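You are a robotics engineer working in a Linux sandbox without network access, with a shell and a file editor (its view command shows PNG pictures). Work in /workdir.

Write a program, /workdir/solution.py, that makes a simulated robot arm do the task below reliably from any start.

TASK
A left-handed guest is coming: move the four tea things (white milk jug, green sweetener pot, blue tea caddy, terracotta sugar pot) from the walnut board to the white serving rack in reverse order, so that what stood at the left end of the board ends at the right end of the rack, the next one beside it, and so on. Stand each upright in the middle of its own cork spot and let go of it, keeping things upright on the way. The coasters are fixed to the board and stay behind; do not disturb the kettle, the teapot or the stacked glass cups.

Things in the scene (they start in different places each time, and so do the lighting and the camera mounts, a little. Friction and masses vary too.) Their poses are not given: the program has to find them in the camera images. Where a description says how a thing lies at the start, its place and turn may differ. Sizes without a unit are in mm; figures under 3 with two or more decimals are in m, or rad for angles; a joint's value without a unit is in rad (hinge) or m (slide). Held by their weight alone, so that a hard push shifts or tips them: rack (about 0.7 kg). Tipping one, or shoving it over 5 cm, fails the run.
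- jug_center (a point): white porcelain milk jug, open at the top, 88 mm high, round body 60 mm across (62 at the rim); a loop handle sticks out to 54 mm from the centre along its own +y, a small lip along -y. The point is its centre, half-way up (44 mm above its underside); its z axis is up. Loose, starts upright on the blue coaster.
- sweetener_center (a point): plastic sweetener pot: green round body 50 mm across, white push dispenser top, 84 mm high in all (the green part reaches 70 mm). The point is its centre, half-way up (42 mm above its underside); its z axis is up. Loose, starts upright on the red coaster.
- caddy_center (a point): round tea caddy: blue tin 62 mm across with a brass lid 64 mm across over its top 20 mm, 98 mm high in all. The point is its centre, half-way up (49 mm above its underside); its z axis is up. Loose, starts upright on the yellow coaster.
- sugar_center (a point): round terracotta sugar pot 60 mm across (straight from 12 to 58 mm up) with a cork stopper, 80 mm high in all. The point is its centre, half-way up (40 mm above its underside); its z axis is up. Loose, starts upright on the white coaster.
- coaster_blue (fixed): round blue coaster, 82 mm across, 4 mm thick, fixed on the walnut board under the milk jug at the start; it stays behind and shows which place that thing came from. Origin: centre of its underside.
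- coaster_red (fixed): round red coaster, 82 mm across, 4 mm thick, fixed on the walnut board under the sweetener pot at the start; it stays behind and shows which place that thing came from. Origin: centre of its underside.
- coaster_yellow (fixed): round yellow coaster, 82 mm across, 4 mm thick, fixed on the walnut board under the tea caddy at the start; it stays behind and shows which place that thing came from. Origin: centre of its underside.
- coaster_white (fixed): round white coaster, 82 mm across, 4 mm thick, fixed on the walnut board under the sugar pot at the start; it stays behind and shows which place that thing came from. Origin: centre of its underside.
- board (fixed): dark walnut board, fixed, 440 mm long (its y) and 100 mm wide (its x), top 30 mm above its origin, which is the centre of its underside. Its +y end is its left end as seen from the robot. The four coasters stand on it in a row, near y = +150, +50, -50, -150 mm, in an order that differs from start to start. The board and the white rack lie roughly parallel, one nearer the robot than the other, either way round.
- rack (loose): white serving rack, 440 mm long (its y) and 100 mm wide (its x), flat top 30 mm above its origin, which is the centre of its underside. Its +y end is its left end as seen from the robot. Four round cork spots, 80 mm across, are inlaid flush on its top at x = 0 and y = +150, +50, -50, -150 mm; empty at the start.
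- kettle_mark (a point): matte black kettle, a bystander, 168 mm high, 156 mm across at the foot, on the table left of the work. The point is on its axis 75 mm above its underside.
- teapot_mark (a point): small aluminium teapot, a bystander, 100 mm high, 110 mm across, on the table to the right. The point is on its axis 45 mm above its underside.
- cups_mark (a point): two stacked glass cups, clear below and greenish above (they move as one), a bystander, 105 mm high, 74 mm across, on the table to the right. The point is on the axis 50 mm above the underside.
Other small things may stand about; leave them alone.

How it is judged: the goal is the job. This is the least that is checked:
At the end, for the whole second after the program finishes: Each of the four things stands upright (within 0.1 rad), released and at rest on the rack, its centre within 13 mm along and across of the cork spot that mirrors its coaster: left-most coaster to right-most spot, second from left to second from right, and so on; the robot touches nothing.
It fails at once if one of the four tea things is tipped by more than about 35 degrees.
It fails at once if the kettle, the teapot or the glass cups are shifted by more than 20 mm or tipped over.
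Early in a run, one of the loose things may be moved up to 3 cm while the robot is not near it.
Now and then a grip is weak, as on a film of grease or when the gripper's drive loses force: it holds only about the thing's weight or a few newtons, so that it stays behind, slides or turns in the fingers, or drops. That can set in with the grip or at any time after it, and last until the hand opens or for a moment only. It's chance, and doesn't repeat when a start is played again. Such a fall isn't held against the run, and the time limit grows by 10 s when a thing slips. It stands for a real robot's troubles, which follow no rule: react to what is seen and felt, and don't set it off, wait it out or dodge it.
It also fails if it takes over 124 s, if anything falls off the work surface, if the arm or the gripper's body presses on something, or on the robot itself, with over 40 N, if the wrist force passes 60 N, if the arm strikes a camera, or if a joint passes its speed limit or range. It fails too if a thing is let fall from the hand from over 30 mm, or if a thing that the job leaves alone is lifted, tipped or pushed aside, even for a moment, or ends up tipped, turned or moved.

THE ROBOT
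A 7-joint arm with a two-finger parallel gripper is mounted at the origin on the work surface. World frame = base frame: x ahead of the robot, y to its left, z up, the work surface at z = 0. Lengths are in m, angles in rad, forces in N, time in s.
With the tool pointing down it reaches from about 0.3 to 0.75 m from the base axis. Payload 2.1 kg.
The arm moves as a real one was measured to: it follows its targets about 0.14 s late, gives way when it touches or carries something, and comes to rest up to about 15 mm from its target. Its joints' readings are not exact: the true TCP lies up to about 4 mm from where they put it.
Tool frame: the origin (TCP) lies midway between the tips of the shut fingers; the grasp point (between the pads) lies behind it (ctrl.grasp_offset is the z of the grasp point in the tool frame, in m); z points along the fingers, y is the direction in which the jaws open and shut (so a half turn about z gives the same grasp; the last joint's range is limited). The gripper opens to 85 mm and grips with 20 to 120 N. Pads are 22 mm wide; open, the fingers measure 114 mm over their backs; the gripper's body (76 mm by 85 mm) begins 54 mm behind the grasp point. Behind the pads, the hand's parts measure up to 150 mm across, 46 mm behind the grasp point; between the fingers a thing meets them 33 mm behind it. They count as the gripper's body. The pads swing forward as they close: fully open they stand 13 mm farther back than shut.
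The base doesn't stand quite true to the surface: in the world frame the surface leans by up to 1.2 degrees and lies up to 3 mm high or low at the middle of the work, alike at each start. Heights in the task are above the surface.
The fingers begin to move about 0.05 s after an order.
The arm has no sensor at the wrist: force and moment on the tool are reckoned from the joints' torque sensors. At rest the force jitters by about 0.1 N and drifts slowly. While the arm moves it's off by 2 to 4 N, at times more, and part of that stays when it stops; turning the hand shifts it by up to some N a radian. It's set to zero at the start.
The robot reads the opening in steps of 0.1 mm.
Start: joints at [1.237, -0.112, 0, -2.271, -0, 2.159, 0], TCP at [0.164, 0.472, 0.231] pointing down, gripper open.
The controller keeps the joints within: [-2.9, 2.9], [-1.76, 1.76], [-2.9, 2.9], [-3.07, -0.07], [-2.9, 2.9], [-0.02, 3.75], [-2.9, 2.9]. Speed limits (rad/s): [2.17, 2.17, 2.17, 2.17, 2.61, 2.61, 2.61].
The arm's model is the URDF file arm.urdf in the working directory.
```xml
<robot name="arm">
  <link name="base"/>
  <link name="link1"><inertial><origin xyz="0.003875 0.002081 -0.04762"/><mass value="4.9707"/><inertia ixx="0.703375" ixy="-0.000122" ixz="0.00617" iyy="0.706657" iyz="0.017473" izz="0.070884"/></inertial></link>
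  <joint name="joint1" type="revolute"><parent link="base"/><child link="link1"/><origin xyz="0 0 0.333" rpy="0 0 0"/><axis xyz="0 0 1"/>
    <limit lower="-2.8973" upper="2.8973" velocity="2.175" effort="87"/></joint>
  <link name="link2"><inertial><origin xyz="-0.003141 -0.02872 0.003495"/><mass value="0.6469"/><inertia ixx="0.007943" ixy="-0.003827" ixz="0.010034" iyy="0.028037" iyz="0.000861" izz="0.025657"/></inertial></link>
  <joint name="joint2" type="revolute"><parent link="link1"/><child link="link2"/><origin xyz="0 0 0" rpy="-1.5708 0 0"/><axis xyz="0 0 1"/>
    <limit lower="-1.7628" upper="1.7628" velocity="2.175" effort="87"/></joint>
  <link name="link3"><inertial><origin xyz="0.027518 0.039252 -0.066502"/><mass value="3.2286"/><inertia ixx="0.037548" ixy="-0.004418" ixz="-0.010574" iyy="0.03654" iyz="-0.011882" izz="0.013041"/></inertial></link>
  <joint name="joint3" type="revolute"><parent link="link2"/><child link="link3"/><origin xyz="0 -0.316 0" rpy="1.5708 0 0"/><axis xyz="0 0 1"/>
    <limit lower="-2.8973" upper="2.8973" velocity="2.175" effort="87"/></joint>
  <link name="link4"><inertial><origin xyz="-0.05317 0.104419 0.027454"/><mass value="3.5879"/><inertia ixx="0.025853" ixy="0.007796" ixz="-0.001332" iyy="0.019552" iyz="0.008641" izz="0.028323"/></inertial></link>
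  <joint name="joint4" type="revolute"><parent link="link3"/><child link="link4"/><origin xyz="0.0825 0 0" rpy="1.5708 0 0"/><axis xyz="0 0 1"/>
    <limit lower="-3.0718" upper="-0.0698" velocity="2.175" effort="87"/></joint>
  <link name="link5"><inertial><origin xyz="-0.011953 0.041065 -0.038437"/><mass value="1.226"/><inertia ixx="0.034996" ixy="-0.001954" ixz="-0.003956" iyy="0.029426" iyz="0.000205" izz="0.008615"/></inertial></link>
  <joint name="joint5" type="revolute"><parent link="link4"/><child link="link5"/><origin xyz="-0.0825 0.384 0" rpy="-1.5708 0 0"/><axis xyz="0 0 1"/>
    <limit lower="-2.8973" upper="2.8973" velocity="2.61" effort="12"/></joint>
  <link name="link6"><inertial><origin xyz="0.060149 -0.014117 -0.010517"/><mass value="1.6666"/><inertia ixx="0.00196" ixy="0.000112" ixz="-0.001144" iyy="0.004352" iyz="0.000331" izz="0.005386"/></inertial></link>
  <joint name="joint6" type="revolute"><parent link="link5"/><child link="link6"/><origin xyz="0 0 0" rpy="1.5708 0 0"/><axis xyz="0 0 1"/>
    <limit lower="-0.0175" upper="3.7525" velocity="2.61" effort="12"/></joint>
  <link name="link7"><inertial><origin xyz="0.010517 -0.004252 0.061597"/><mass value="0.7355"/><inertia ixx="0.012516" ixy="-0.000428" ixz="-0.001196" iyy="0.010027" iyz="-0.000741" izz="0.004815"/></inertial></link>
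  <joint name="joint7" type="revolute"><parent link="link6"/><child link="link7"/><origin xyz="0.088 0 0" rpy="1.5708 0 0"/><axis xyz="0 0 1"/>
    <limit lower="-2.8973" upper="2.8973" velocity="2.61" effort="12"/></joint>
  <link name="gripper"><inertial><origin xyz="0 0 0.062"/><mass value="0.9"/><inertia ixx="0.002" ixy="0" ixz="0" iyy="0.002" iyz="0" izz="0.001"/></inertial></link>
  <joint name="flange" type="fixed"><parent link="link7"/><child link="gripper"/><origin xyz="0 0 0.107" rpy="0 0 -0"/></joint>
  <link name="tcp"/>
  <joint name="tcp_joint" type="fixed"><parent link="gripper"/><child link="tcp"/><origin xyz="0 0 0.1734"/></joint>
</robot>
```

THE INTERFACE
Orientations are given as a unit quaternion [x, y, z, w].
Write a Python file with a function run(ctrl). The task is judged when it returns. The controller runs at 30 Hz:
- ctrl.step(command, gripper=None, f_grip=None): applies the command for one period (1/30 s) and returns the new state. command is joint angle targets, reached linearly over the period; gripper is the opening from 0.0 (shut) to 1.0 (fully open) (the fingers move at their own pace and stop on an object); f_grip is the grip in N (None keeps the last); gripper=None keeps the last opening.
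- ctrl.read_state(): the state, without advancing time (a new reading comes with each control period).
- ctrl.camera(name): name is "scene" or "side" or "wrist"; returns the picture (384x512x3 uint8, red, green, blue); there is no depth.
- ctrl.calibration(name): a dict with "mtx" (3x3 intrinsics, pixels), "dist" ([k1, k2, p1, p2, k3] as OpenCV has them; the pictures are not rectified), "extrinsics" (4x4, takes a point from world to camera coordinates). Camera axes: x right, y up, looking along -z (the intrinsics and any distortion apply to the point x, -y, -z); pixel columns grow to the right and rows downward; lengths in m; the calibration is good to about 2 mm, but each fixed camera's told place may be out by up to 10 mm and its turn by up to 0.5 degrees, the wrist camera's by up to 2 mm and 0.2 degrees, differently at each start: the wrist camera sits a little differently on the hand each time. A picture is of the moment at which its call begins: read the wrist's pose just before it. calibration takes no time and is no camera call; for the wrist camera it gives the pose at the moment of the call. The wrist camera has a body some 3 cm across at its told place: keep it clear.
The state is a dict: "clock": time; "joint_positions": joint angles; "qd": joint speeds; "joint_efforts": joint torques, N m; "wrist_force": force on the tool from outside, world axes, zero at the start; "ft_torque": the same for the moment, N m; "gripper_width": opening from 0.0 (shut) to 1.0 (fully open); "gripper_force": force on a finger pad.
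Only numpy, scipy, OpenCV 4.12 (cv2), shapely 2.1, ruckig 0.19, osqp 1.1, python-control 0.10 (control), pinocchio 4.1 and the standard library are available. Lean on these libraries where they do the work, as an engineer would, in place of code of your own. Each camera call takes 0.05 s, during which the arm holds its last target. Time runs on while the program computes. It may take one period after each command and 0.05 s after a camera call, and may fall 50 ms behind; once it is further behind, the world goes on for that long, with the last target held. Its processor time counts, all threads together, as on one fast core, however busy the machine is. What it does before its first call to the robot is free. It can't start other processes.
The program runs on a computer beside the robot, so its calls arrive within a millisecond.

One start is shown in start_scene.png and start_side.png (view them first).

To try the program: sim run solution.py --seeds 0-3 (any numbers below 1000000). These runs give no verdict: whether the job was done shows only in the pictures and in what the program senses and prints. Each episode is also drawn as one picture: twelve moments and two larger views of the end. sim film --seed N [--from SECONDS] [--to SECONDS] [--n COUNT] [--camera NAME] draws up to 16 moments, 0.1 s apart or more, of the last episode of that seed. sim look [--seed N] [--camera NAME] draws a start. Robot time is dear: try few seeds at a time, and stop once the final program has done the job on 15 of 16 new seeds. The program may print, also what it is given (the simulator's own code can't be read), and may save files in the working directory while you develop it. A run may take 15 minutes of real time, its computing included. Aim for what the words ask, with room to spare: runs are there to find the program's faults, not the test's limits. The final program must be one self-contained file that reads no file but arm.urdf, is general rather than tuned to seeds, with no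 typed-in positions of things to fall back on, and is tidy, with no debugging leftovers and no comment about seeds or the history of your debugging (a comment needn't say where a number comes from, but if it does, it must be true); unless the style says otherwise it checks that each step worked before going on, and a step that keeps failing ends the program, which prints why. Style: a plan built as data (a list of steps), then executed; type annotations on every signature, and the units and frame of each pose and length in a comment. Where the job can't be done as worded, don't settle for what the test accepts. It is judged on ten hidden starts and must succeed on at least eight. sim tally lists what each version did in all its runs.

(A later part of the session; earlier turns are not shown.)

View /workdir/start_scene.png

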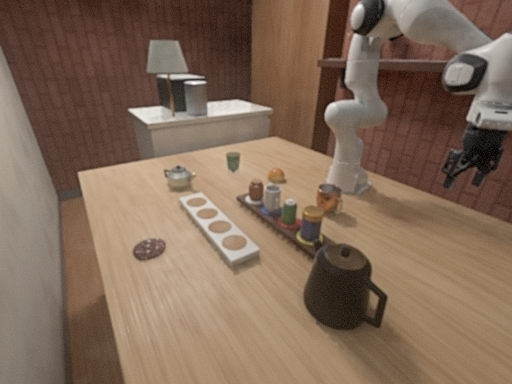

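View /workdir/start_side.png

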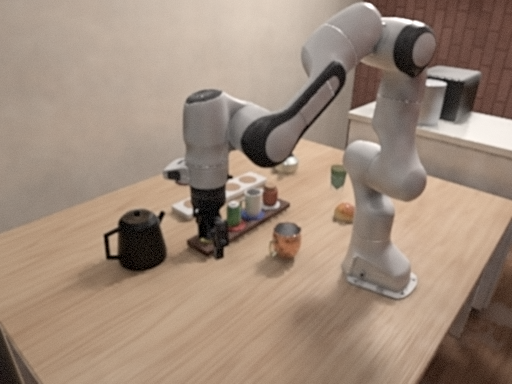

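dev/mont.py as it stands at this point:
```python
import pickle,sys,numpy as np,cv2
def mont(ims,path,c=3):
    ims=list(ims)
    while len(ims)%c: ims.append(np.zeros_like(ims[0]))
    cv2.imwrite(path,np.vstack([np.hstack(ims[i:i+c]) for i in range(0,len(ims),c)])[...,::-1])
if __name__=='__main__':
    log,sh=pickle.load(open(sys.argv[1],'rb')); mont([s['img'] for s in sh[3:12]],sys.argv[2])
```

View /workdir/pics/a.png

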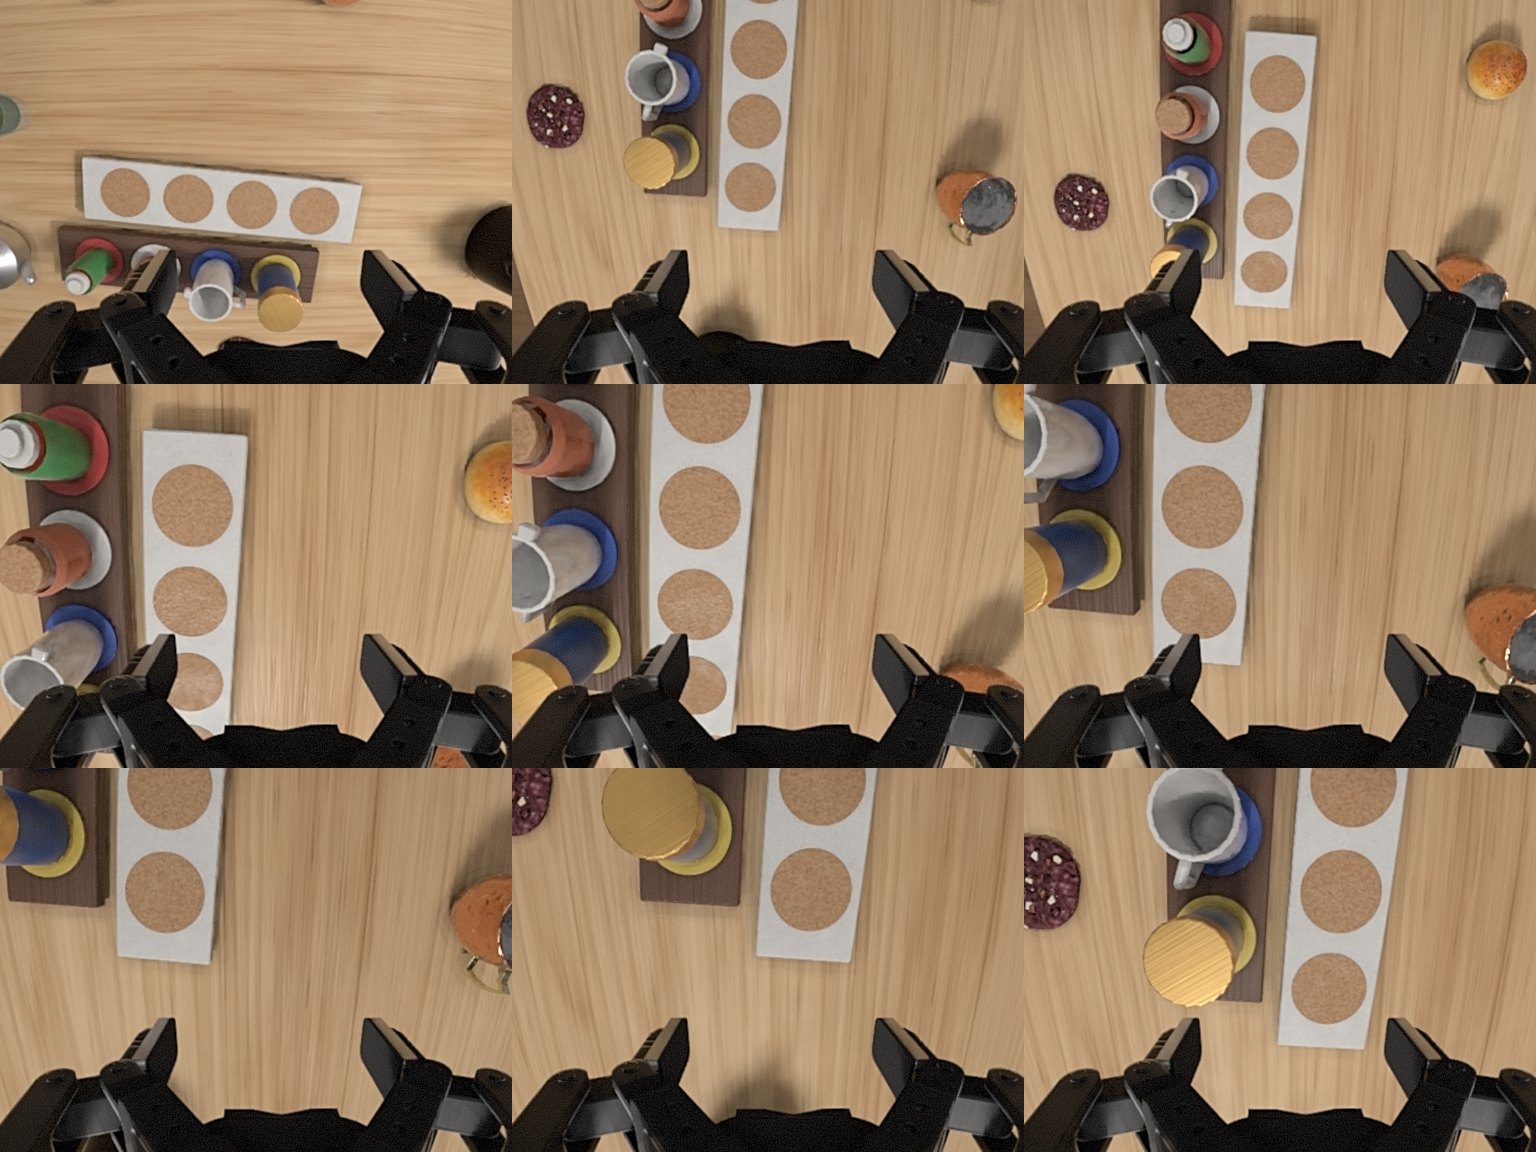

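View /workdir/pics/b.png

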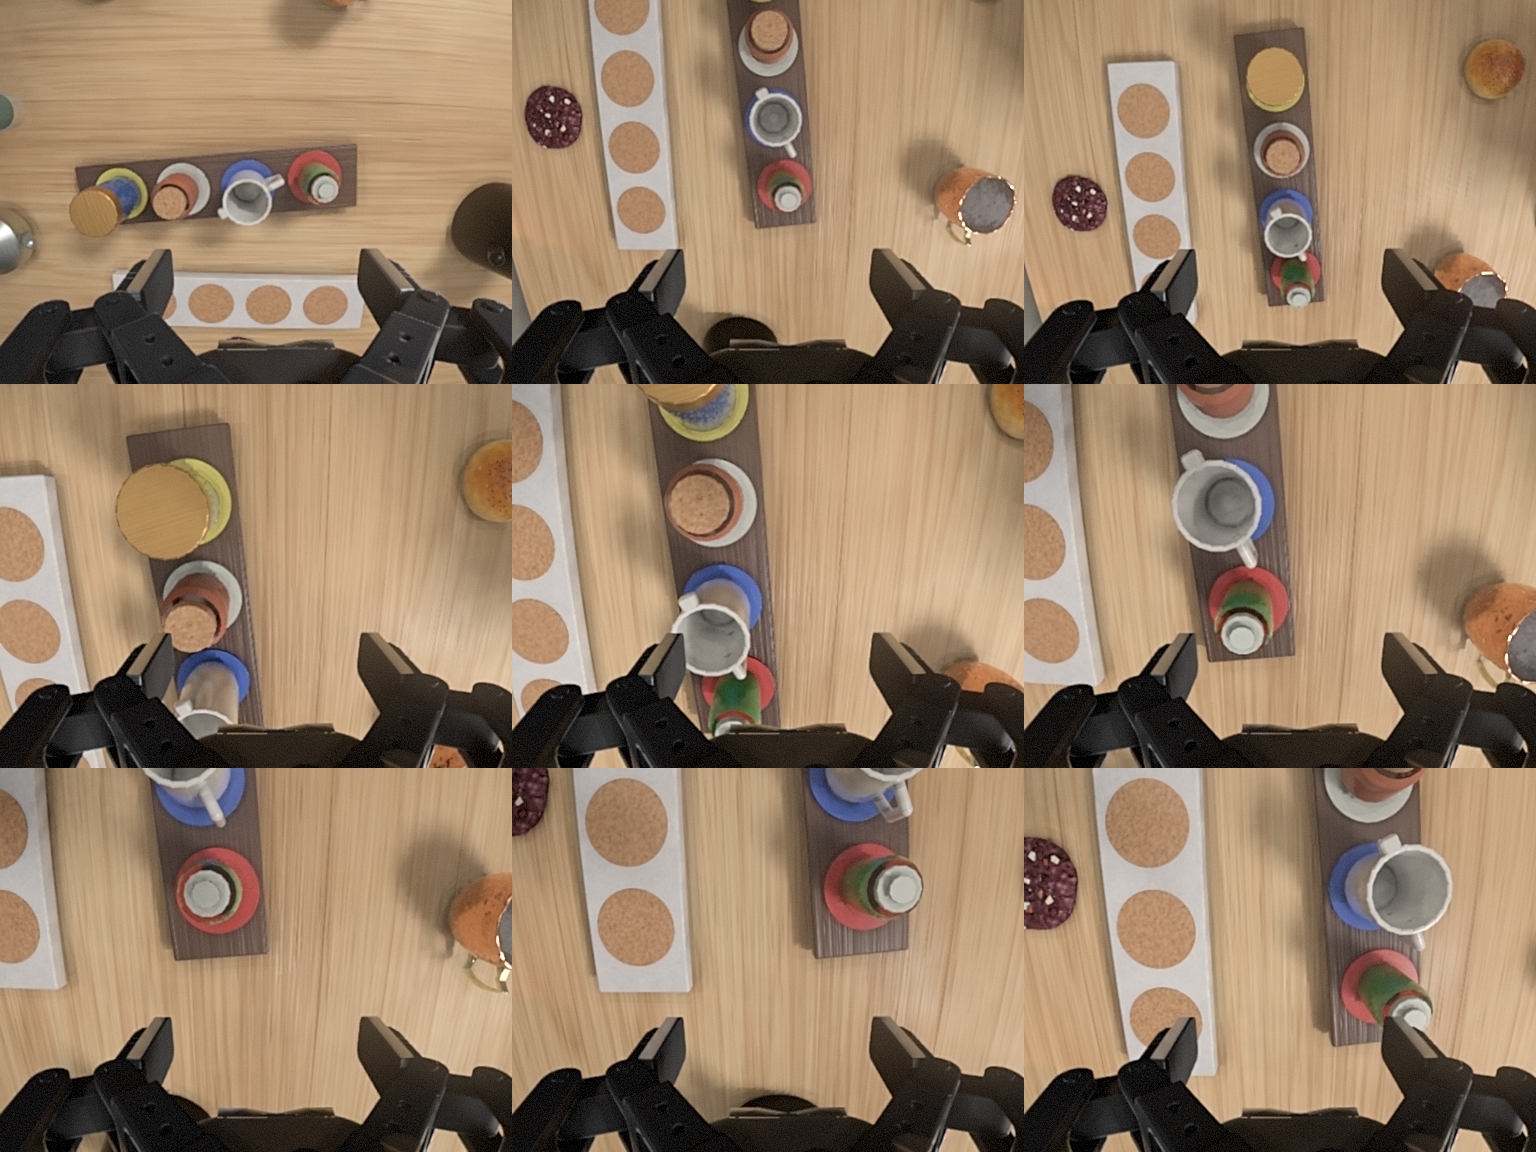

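```bash
cd /workdir; cat > dev/pl.py <<'E'
import pickle,numpy as np,matplotlib.pyplot as plt
log,sh=pickle.load(open('data/p1_0.pkl','rb'))
t=np.array([s['clock'] for q,s in log]);Q=np.array([q for q,s in log]);M=np.array([s['joint_positions'] for q,s in log]);F=np.array([s['wrist_force'] for q,s in log])
fig,a=plt.subplots(8,1,figsize=(16,16))
for j in range(7):
    a[j].plot(t,np.interp(t-0.1,t,Q[:,j])-M[:,j],label='err(0.1 delay)');a[j].plot(t,np.gradient(Q[:,j],t)*.05);a[j].grid()
a[7].plot(t,F);a[7].grid()
plt.tight_layout();plt.savefig('pics/a.png',dpi=90)
E
python3 dev/pl.py
```

View /workdir/pics/a.png

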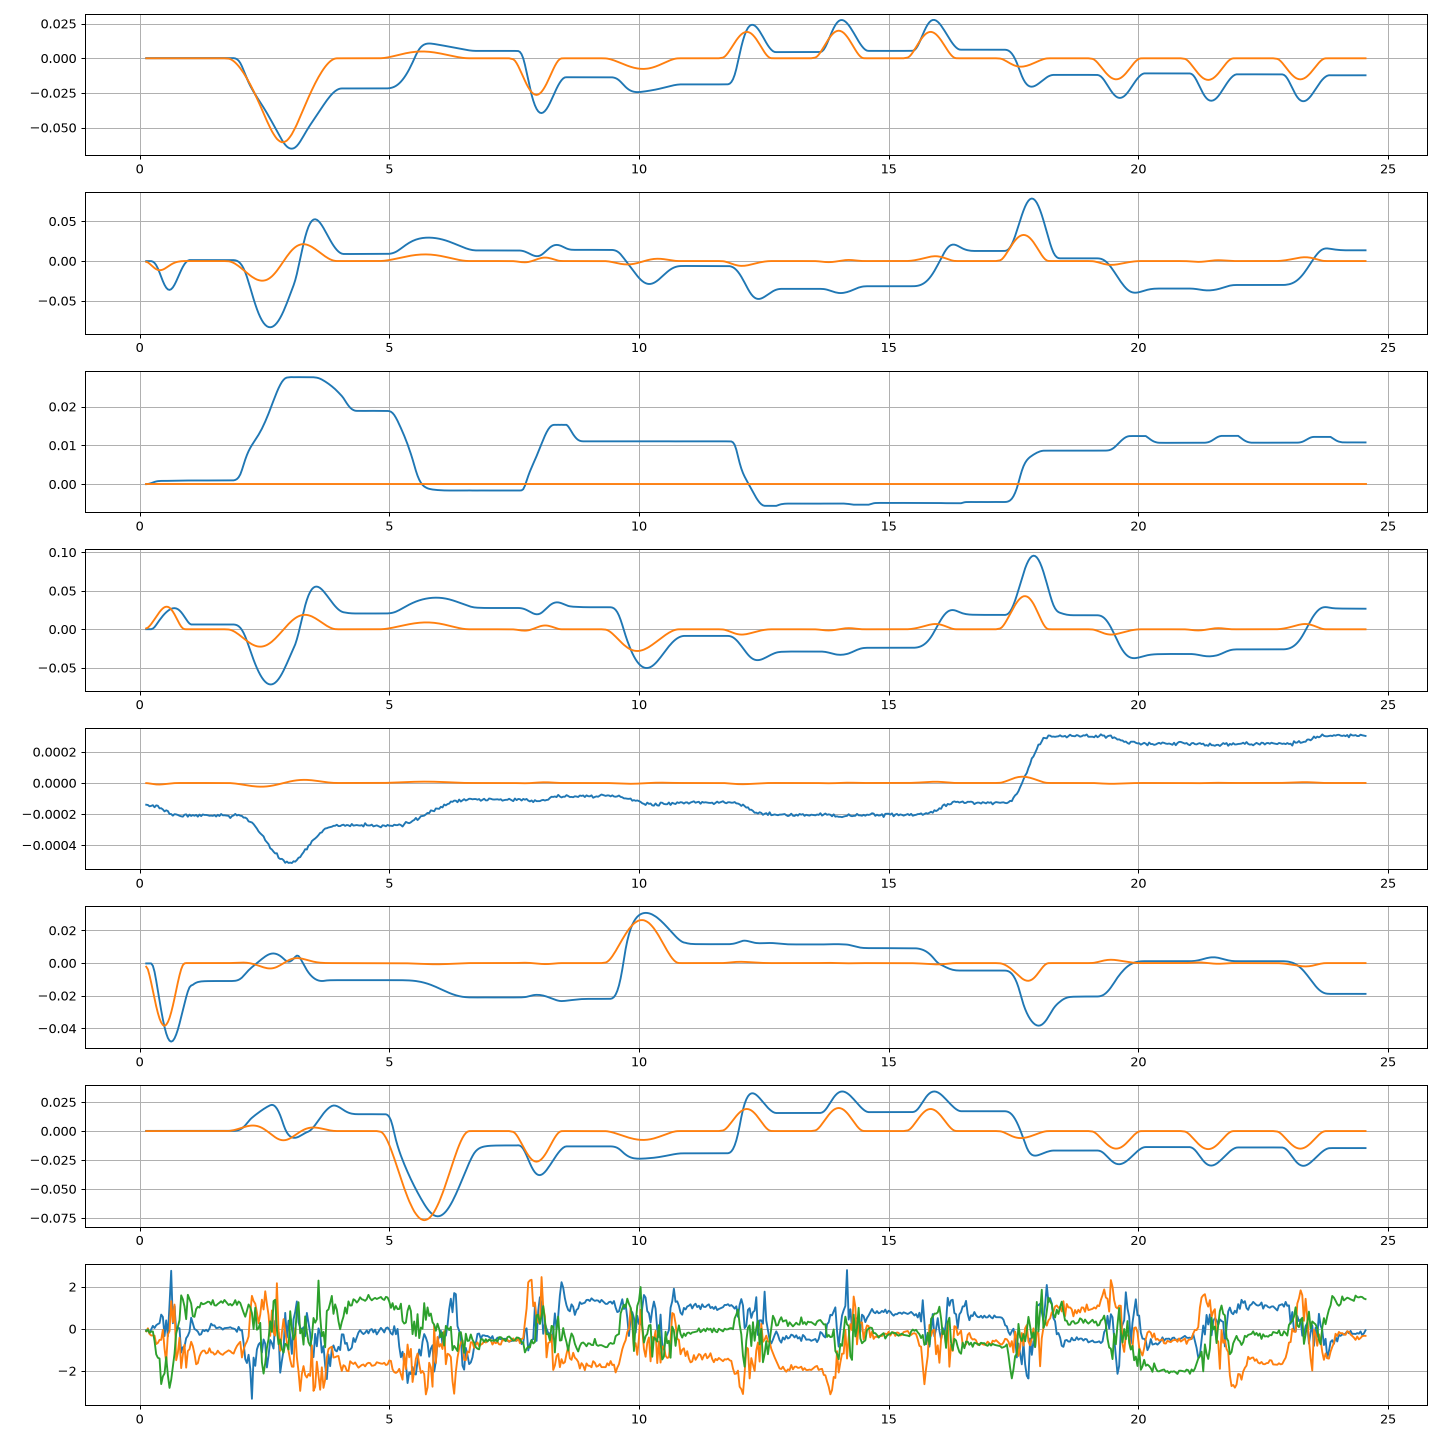

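```bash
cd /workdir; cat > dev/z.py <<'E'
import pickle,numpy as np,cv2
from mont import mont
A=pickle.load(open('data/p1_0.pkl','rb'))[1];B=pickle.load(open('data/p1_1.pkl','rb'))[1]
def c(s,u,v): 
    im=cv2.getRectSubPix(s['img'],(150,150),(u,v)); print(s['img'][v,u]); return cv2.resize(im,None,fx=2.6,fy=2.6,interpolation=cv2.INTER_CUBIC)
mont([c(B[6],175,125),c(B[7],195,120),c(B[8],200,120),c(B[9],210,120),c(B[10],380,120),c(B[8],220,235),c(B[6],195,225),c(B[7],205,245),c(A[11],170,185),c(A[12],160,170),c(A[13],165,170),c(A[13],165,60)],'pics/a.png',4)
E
python3 dev/z.py
```

View /workdir/pics/a.png

```text
[174 135  84]
[167 129  96]
[124 121 115]
[163 162 153]
[197 195 184]
[188 189 179]
[186 144 110]
[104 101  95]
[212 171 106]
[119 117 113]
[177 139 105]
[193 190 185]
```

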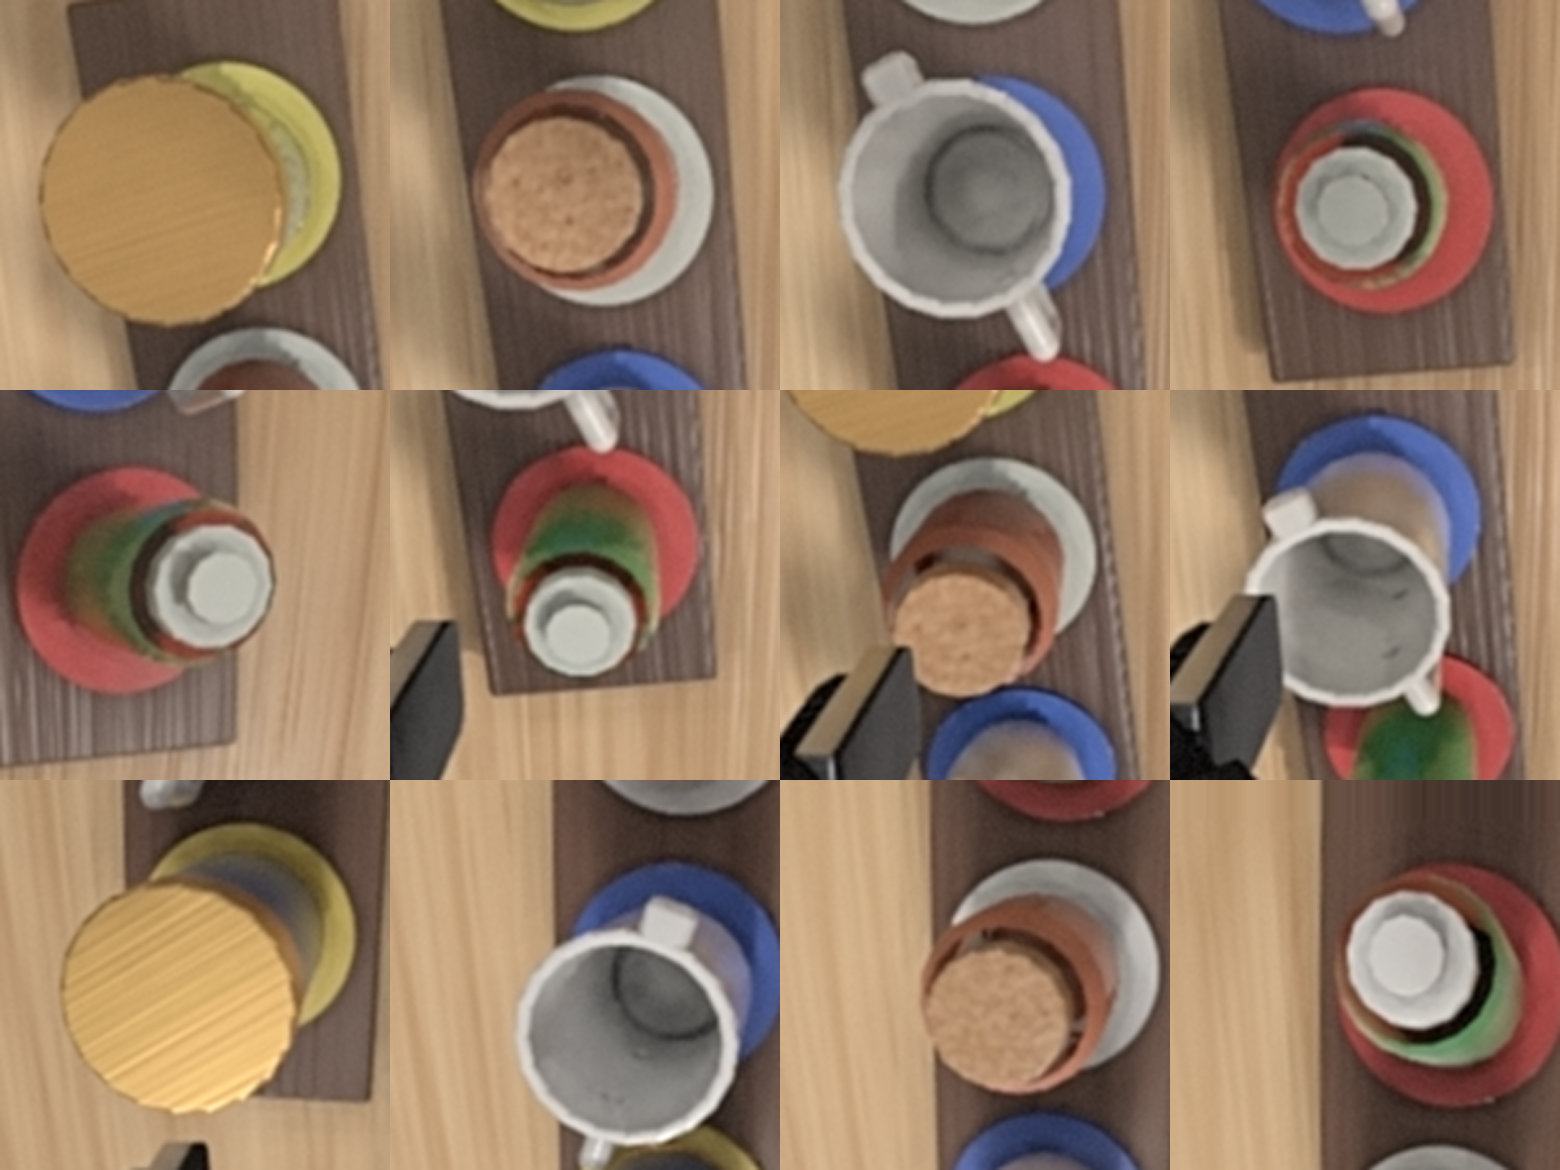

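```bash
cd /workdir; cat > dev/vis.py <<'E'
from __future__ import annotations

import math
from collections import deque
from dataclasses import dataclass, field, replace
from typing import Any, Callable, Sequence

import cv2
import numpy as np
import pinocchio as pin
from ruckig import InputParameter, Ruckig, Synchronization, Trajectory
from scipy.optimize import least_squares, linear_sum_assignment
from shapely import LineString, Point, Polygon, affinity, box, union_all

Array = np.ndarray
cv2.setNumThreads(1)

# ---------------------------------------------------------------- what the things look like

Tint = tuple[float, float]  # (log R/G, log G/B): a colour regardless of brightness
WHITE: Tint = (0.02, 0.05)
CORK: Tint = (0.26, 0.28)
BRASS: Tint = (0.24, 0.48)
RED: Tint = (0.90, 0.02)
YELLOW: Tint = (0.05, 0.65)
BLUE: Tint = (-0.30, -0.65)


@dataclass(frozen=True)
class Ring:
    """A level, circular edge on a body, about the body's upright axis."""
    radius: float       # m
    height: float       # m above the body's underside
    tint: Tint          # colour of the face that the edge bounds
    side: int = -1      # -1: that face lies inside the circle, +1: outside
    beyond: Tint | None = None  # colour across the edge, where that is known


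@dataclass(frozen=True)
class Kind:
    """One of the four tea things."""
    name: str
    height: float       # m
    radius: float       # m, of the body where it is gripped
    grip_height: float  # m above its underside, where the grasp point goes
    coaster: Tint
    rings: tuple[Ring, ...]
    handle: float = 0.0  # m from the axis to the handle's end; 0 without a handle


KINDS = (
    Kind("milk jug", 0.088, 0.031, 0.065, BLUE,
         (Ring(0.031, 0.0875, WHITE), Ring(0.0275, 0.0875, WHITE, +1)), handle=0.054),
    Kind("sweetener pot", 0.084, 0.025, 0.060, RED, (Ring(0.017, 0.078, WHITE),)),
    Kind("tea caddy", 0.098, 0.032, 0.075, YELLOW, (Ring(0.032, 0.0975, BRASS),)),
    Kind("sugar pot", 0.080, 0.030, 0.056, WHITE, (Ring(0.021, 0.080, CORK),)),
)
SPOT = Ring(0.040, 0.0, CORK, beyond=WHITE)
SLOTS = (0.15, 0.05, -0.05, -0.15)  # m along a tray's own y, left to right
TRAY_HALF = (0.05, 0.22)            # m, half width and half length of board and rack
TRAY_HEIGHT = 0.030                 # m
COASTER_HEIGHT = 0.004              # m
UP = np.array([0.0, 0.0, 1.0])


class StepFailed(Exception):
    """A step did not have the effect it should have had."""


def heading(angle: float | Array) -> Array:
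    """Level unit vector(s) at `angle` (rad, about z from the x axis)."""
    return np.stack([np.cos(angle), np.sin(angle), np.zeros_like(angle)], axis=-1)


def level_grid(half_x: float, half_y: float, pitch: float) -> Array:
    """Level offsets (rows along x, columns along y, 3) about zero; all in m."""
    x, y = (np.arange(-round(h / pitch), round(h / pitch) + 1) * pitch for h in (half_x, half_y))
    return np.stack(np.broadcast_arrays(x[:, None], y[None, :], 0.0), axis=-1)


@dataclass(frozen=True)
class Tray:
    """The board or the rack."""
    centre: Array       # m, world frame: the middle of its top
    yaw: float          # rad about world z
    slope: float = 0.0  # rise of its top per m along its own y

    def point(self, across: float, along: float) -> Array:
        """World position (m) of the point of its top at tray-frame (x, y) in m."""
        length = heading(self.yaw + math.pi / 2) + self.slope * UP
        return self.centre + across * heading(self.yaw) + along * length

    def along(self, position: Array) -> float:
        """Tray-frame y (m) of a world position (m)."""
        return float((position - self.centre) @ heading(self.yaw + math.pi / 2))

    def level(self, position: Array) -> float:
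        """World z (m) of the plane of its top at a world position (m)."""
        return float(self.centre[2] + self.slope * self.along(position))

    def outline(self) -> Polygon:
        """Its top in world x, y (m)."""
        return Polygon([self.point(i * TRAY_HALF[0], j * TRAY_HALF[1])[:2]
                        for i, j in ((1, 1), (-1, 1), (-1, -1), (1, -1))])


# ---------------------------------------------------------------- seeing

@dataclass(frozen=True)
class View:
    """An undistorted wrist picture with its camera's pose."""
    picture: Array    # float32 RGB
    matrix: Array     # 3x4, world (m) to homogeneous pixels
    eye: Array        # m, world frame: the camera's position

    def project(self, points: Array) -> Array:
        """Pixels of world points (..., 3) in m."""
        pixels = points @ self.matrix[:, :3].T + self.matrix[:, 3]
        return pixels[..., :2] / pixels[..., 2:]

    def colours(self, points: Array) -> Array:
        """Colours seen at world points (..., n, 3) in m; black outside the picture."""
        pixels = self.project(points).astype(np.float32).reshape(-1, points.shape[-2], 2)
        return cv2.remap(self.picture, pixels, None, cv2.INTER_LINEAR).reshape(points.shape)

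    def on_level(self, points: Array, z: float) -> Array:
        """Where the sight lines through world points (..., 3) meet world height z; all in m."""
        rays = points - self.eye
        return self.eye + rays * (z - self.eye[2]) / rays[..., 2:]


def make_view(picture: Array, calibration: dict[str, Array]) -> View:
    """Undistort a picture and pair it with its calibration."""
    mtx, extrinsics = calibration["mtx"], calibration["extrinsics"]
    return View(cv2.undistort(picture, mtx, calibration["dist"]).astype(np.float32),
                mtx @ np.diag([1.0, -1.0, -1.0]) @ extrinsics[:3],
                np.linalg.inv(extrinsics)[:3, 3])


def likeness(colours: Array, tint: Tint, tolerance: float = 0.15) -> Array:
    """How well colours (..., 3) match a tint, from 0 to 1; dark ones match nothing."""
    logs = np.log(colours + 4.0)
    miss = (logs[..., 0] - logs[..., 1] - tint[0]) ** 2 + (logs[..., 1] - logs[..., 2] - tint[1]) ** 2
    lit = np.clip((colours.sum(axis=-1) - 180.0) / 120.0, 0.0, 1.0)
    return lit * np.exp(-0.5 * miss / tolerance ** 2)


def edge_strength(ring: Ring, own: Array, other: Array) -> Array:
    """Evidence (about 1 for a clear edge) from the colours on the two sides of a ring."""
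    step = np.linalg.norm(own - other, axis=-1) / (0.25 * np.linalg.norm(own, axis=-1) + 1.0)
    strength = likeness(own, ring.tint) * step
    return strength if ring.beyond is None else strength * likeness(other, ring.beyond)


def ring_scores(view: View, rings: Sequence[Ring], bases: Array, gap: float) -> Array:
    """Share (0..1) of the rings seen for a body at each of `bases` (n, 3; m, world frame).

    The colours are compared `gap` (m) to either side of each edge.
    """
    rays = heading(np.linspace(0, 2 * math.pi, 36, endpoint=False))
    total = np.zeros(len(bases))
    for ring in rings:
        centres = bases[:, None] + ring.height * UP
        own, other = (view.colours(centres + (ring.radius + s * ring.side * gap) * rays) for s in (1, -1))
        total += np.minimum(edge_strength(ring, own, other), 1.0).mean(axis=1)
    return total / len(rings)


def search_rings(view: View, rings: Sequence[Ring], near: Array, reach: float) -> tuple[Array, float]:
    """Best base position within `reach` of `near` at its height (m, world frame), and its score."""
    bases = near + level_grid(reach, reach, 0.002).reshape(-1, 3)
    scores = ring_scores(view, rings, bases, 0.0017)
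    return bases[np.argmax(scores)], float(scores.max())


def edge_points(view: View, ring: Ring, base: Array, reach: float) -> Array:
    """World points (n, 3) where the ring of a body at `base` shows, within `reach` of it; all in m."""
    pitch, gap = 0.0002, 4
    count = round(reach / pitch) + gap
    radii = ring.radius - ring.side * pitch * np.arange(-count, count + 1)
    rays = heading(np.linspace(0, 2 * math.pi, 72, endpoint=False))
    points = base + ring.height * UP + rays[:, None] * radii[:, None]
    colours = view.colours(points)
    own, other = colours[:, :-2 * gap], colours[:, 2 * gap:]
    step = np.linalg.norm(own - other, axis=-1)
    best = np.argmax(step * (edge_strength(ring, own, other) > 0.15), axis=1)
    return points[np.arange(len(rays)), best + gap][(best > 0) & (best < step.shape[1] - 1)]


def ring_misses(view: View, ring: Ring, base: Array, points: Array) -> Array:
    """Radial misses (m) of edge points from the ring of a body at `base` (m, world frame)."""
    seen = view.on_level(points, base[2] + ring.height)
    return np.linalg.norm(seen[:, :2] - base[:2], axis=1) - ring.radius


def fit_body(views: Sequence[View], rings: Sequence[Ring], base: Array, free_height: bool) -> Array:
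    """Refine the base position (m, world frame) of a body on the edges in the views."""
    for reach in (0.003, 0.0016):
        edges = [(v, r, edge_points(v, r, base, reach)) for v in views for r in rings]
        start = base

        def misses(shift: Array) -> Array:
            prior = shift * (0.01, 0.01, 0.01 if free_height else 30.0)
            return np.concatenate([ring_misses(v, r, start + shift, p) for v, r, p in edges] + [prior])

        base = start + least_squares(misses, np.zeros(3), loss="soft_l1", f_scale=0.0003).x
    return base


def match_tray(evidence: Array, pattern: Callable[[Array, Array], Array], grid: Array) -> Tray:
    """Best fit of a pattern over tray-frame (x, y) to evidence on a level world grid; all in m."""
    pitch = float(grid[1, 0, 0] - grid[0, 0, 0])
    cells = level_grid(0.14, 0.25, pitch)
    best = (-math.inf, Tray(grid[0, 0], 0.0))
    for yaw in np.radians(np.arange(-24.0, 24.1, 1.0)):
        template = pattern(cells @ heading(yaw), cells @ heading(yaw + math.pi / 2)).astype(np.float32)
        _, score, _, (j, i) = cv2.minMaxLoc(cv2.matchTemplate(evidence.astype(np.float32), template, cv2.TM_CCORR))
        if score > best[0]:
            best = (score, Tray(grid[i + cells.shape[0] // 2, j + cells.shape[1] // 2], float(yaw)))
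    return best[1]


def tray_pattern(x: Array, y: Array) -> Array:
    """Over tray-frame (x, y) in m: 1 on the top between the round places, -1 around the tray."""
    outside = np.maximum(np.abs(x) - TRAY_HALF[0], np.abs(y) - TRAY_HALF[1])
    on_place = np.min([np.hypot(x, y - slot) for slot in SLOTS], axis=0) < SPOT.radius
    return np.where(outside < 0, np.where(on_place, -0.2, 1.0), np.where(outside < 0.012, -1.0, 0.0))


def fit_rack(view: View, rack: Tray, free_height: bool) -> Tray:
    """Refine the rack's pose on the edges of its cork spots."""
    stiffness = np.array([0.01, 0.01, 0.01, 0.02, 0.02] if free_height else [0.01, 0.01, 30.0, 0.02, 30.0])
    for reach in (0.006, 0.003, 0.002):
        edges = [edge_points(view, SPOT, rack.point(0, slot), reach) for slot in SLOTS]
        start = rack

        def moved(change: Array) -> Tray:
            return Tray(start.centre + change[:3], start.yaw + change[3], start.slope + change[4])

        def misses(change: Array) -> Array:
            return np.concatenate([ring_misses(view, SPOT, moved(change).point(0, slot), points)
                                   for slot, points in zip(SLOTS, edges)] + [stiffness * change])

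        rack = moved(least_squares(misses, np.zeros(5), loss="soft_l1", f_scale=0.0004).x)
    return rack
E
cat > dev/t1.py <<'E'
import pickle,time
from vis import *
np.set_printoptions(precision=4,suppress=True)
for f in (0,1):
    S=pickle.load(open(f'data/p1_{f}.pkl','rb'))[1]; V=[make_view(s['img'],s['cal']) for s in S]
    v=V[3]; t=time.time()
    g=level_grid(.36,.40,.004)+(.55,0,.03); c=v.colours(g)
    rack=match_tray(likeness(c,WHITE,.1),tray_pattern,g)
    gr=c.mean(-1); med=np.median(gr[gr>40])
    board=match_tray((gr<.68*med)&(gr>.25*med),tray_pattern,g); print(rack,board,time.time()-t)
    for i in range(3,14):
        r=fit_rack(V[i],rack,True); print(i,r)
        if i==3: rack=r
    for k in KINDS:
        sc=[search_rings(v,k.rings,board.point(0,s)+.004*UP,.036) for s in SLOTS]; print(k.name,[round(s,2) for b,s in sc])
        b=max(sc,key=lambda s:s[1])[0]; good=[]
        for i in range(4,14):
            bb,s=search_rings(V[i],k.rings,b,.01)
            if s>.45:
                print('  ',i,round(s,2),fit_body([V[i]],k.rings,bb,False),fit_body([V[i]],k.rings,bb,True)); good.append(V[i]); last=bb
        if len(good)>2:
          for ring in k.rings:
            b=fit_body(good,[ring],last,True); E=[(w,edge_points(w,ring,b,.003)) for w in good]
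            o=least_squares(lambda x:np.concatenate([ring_misses(w,replace(ring,radius=x[3]),x[:3],p) for w,p in E]),np.r_[b,ring.radius],loss='soft_l1',f_scale=.0003); print('   joint',o.x,np.median(abs(o.fun)))
E
python3 dev/t1.py
```

```text
Tray(centre=array([ 0.55 , -0.052,  0.03 ]), yaw=-0.08726646259971647, slope=0.0) Tray(centre=array([ 0.654, -0.112,  0.03 ]), yaw=-0.08726646259971647, slope=0.0) 0.08677387237548828
3 Tray(centre=array([ 0.5499, -0.054 ,  0.0268]), yaw=np.float64(-0.08577094282841853), slope=np.float64(-0.005448239343416125))
4 Tray(centre=array([ 0.5475, -0.0528,  0.0264]), yaw=np.float64(-0.08548660670347882), slope=np.float64(-0.0044483740278697965))
5 Tray(centre=array([ 0.548 , -0.0519,  0.0265]), yaw=np.float64(-0.08552780645414754), slope=np.float64(0.0012878663907598378))
6 Tray(centre=array([ 0.5487, -0.0528,  0.0278]), yaw=np.float64(-0.0853877964275896), slope=np.float64(-0.004840011750388701))
7 Tray(centre=array([ 0.5483, -0.0532,  0.0274]), yaw=np.float64(-0.0869409563626391), slope=np.float64(-0.007217476173957628))
8 Tray(centre=array([ 0.5478, -0.0537,  0.0278]), yaw=np.float64(-0.08728146405319738), slope=np.float64(-0.01119256838191345))
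9 Tray(centre=array([ 0.547 , -0.0541,  0.0293]), yaw=np.float64(-0.09200765277438262), slope=np.float64(-0.025612427864964243))
10 Tray(centre=array([ 0.5481, -0.0538,  0.0301]), yaw=np.float64(-0.08419981353876409), slope=np.float64(-0.02696649305607224))
11 Tray(centre=array([ 0.5481, -0.0534,  0.0285]), yaw=np.float64(-0.08600941203359398), slope=np.float64(-0.010953697913637164))
12 Tray(centre=array([ 0.5484, -0.0531,  0.0283]), yaw=np.float64(-0.08716521050678926), slope=np.float64(-0.004815900534179934))
13 Tray(centre=array([ 0.5488, -0.0527,  0.0284]), yaw=np.float64(-0.0880251975410772), slope=np.float64(-0.0004850945191708601))
milk jug [0.15, 0.77, 0.36, 0.33]
   4 0.77 [ 0.6672 -0.0597  0.034 ] [ 0.6704 -0.0602  0.0254]
   5 0.83 [ 0.6678 -0.0588  0.034 ] [ 0.6708 -0.0566  0.0262]
   11 0.75 [ 0.6683 -0.0606  0.034 ] [ 0.6693 -0.0609  0.0304]
   12 0.94 [ 0.6686 -0.0597  0.034 ] [ 0.6698 -0.0586  0.0296]
   joint [ 0.6678 -0.0595  0.0337  0.0304] 0.0004494238593428391
   joint [ 0.6668 -0.0599  0.038   0.0267] 0.0006515039479253713
sweetener pot [0.29, 0.58, 0.43, 0.79]
   5 1.0 [ 0.65   -0.2541  0.034 ] [ 0.6439 -0.2493  0.0525]
   6 0.5 [ 0.6462 -0.2542  0.034 ] [ 0.6515 -0.2553  0.0257]
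   13 1.0 [ 0.6506 -0.2549  0.034 ] [ 0.6496 -0.2541  0.0388]
   joint [ 0.6503 -0.2544  0.0341  0.0172] 0.0003837382963710768
tea caddy [0.68, 0.12, 0.11, 0.19]
   4 0.74 [0.6761 0.0392 0.034 ] [0.6779 0.0398 0.0293]
   10 0.54 [0.6765 0.0377 0.034 ] [0.6787 0.0374 0.0286]
   11 0.76 [0.6771 0.0377 0.034 ] [0.6792 0.0396 0.0269]
   joint [0.6774 0.0387 0.0319 0.0313] 0.0004466928279661976
sugar pot [0.34, 0.28, 0.32, 0.39]
Tray(centre=array([ 0.73 , -0.024,  0.03 ]), yaw=-0.017453292519943295, slope=0.0) Tray(centre=array([ 0.526, -0.06 ,  0.03 ]), yaw=0.08726646259971647, slope=0.0) 0.07684850692749023
3 Tray(centre=array([ 0.7338, -0.0217,  0.0303]), yaw=np.float64(-0.012249643552601054), slope=np.float64(-0.0088687034757129))
4 Tray(centre=array([ 0.7349, -0.0189,  0.0297]), yaw=np.float64(-0.011594030819783076), slope=np.float64(-0.0018732993571505341))
5 Tray(centre=array([ 0.7355, -0.018 ,  0.0298]), yaw=np.float64(-0.00876326158976431), slope=np.float64(0.0012286649234480966))
6 Tray(centre=array([ 0.7349, -0.019 ,  0.0304]), yaw=np.float64(-0.011942926163337676), slope=np.float64(-0.006012969688609649))
7 Tray(centre=array([ 0.7351, -0.0193,  0.0292]), yaw=np.float64(-0.009907832285624908), slope=np.float64(-0.000701758377683414))
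8 Tray(centre=array([ 0.7346, -0.02  ,  0.0291]), yaw=np.float64(-0.012769447020724474), slope=np.float64(-0.0037930050889690235))
9 Tray(centre=array([ 0.7333, -0.02  ,  0.0303]), yaw=np.float64(-0.028495546439545466), slope=np.float64(-0.025743305389503996))
10 Tray(centre=array([ 0.7341, -0.0201,  0.0328]), yaw=np.float64(-0.02221451461304711), slope=np.float64(-0.027589177897215524))
11 Tray(centre=array([ 0.7351, -0.02  ,  0.0308]), yaw=np.float64(-0.012207923984803616), slope=np.float64(-0.006152520515963949))
12 Tray(centre=array([ 0.7352, -0.0197,  0.0311]), yaw=np.float64(-0.014058256350491478), slope=np.float64(-0.009776254742488825))
13 Tray(centre=array([ 0.735 , -0.0194,  0.0317]), yaw=np.float64(-0.012082627208295648), slope=np.float64(-0.0076196342354020626))
milk jug [0.22, 0.78, 0.46, 0.21]
   4 0.85 [ 0.5226 -0.0077  0.034 ] [ 0.5225 -0.0075  0.0275]
   5 0.87 [ 0.5231 -0.0078  0.034 ] [ 0.5228 -0.0049  0.0271]
   7 0.76 [ 0.5233 -0.0093  0.034 ] [ 0.5235 -0.0067  0.0286]
   8 0.77 [ 0.5229 -0.0094  0.034 ] [ 0.5234 -0.0087  0.0281]
   11 0.84 [ 0.5237 -0.0081  0.034 ] [ 0.5214 -0.0086  0.0279]
   12 0.7 [ 0.5233 -0.0084  0.034 ] [ 0.5213 -0.0063  0.0285]
   joint [ 0.5228 -0.0083  0.0321  0.0307] 0.00044285674289437464
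   joint [ 0.5241 -0.0069  0.0335  0.0284] 0.0007352094150221283
sweetener pot [1.0, 0.72, 0.37, 0.24]
   4 1.0 [0.5075 0.0913 0.034 ] [0.5078 0.09   0.0384]
   5 0.85 [0.5075 0.0909 0.034 ] [0.5073 0.0931 0.0306]
   8 1.0 [0.5067 0.0893 0.034 ] [0.5066 0.0889 0.0346]
   9 1.0 [0.5064 0.091  0.034 ] [0.507  0.0912 0.0298]
   10 1.0 [0.5095 0.0911 0.034 ] [0.5065 0.0915 0.0276]
   11 0.61 [0.5094 0.0906 0.034 ] [0.5032 0.0954 0.0221]
   joint [0.5073 0.0916 0.0305 0.0169] 0.0004443802414313587
tea caddy [0.14, 0.04, 0.21, 0.68]
   5 0.78 [ 0.5373 -0.1963  0.034 ] [ 0.5375 -0.1967  0.0455]
   6 0.71 [ 0.5373 -0.2032  0.034 ] [ 0.5382 -0.2028  0.0312]
   13 0.69 [ 0.538  -0.2035  0.034 ] [ 0.5357 -0.2027  0.0278]
   joint [ 0.5376 -0.2026  0.0333  0.0312] 0.0006011410236615063
sugar pot [0.36, 0.2, 0.92, 0.32]
   4 0.95 [ 0.529  -0.1083  0.034 ] [ 0.529  -0.1087  0.0323]
   5 0.95 [ 0.5292 -0.1096  0.034 ] [ 0.5292 -0.1084  0.0245]
   6 0.87 [ 0.5279 -0.1105  0.034 ] [ 0.5301 -0.1073  0.0269]
   7 0.91 [ 0.5282 -0.1104  0.034 ] [ 0.5292 -0.1102  0.0281]
   12 0.64 [ 0.529  -0.1101  0.034 ] [ 0.5279 -0.1099  0.0304]
   13 0.74 [ 0.5289 -0.1103  0.034 ] [ 0.5272 -0.1074  0.0269]
   joint [ 0.5289 -0.1097  0.032   0.0206] 0.00037845616644619634
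```

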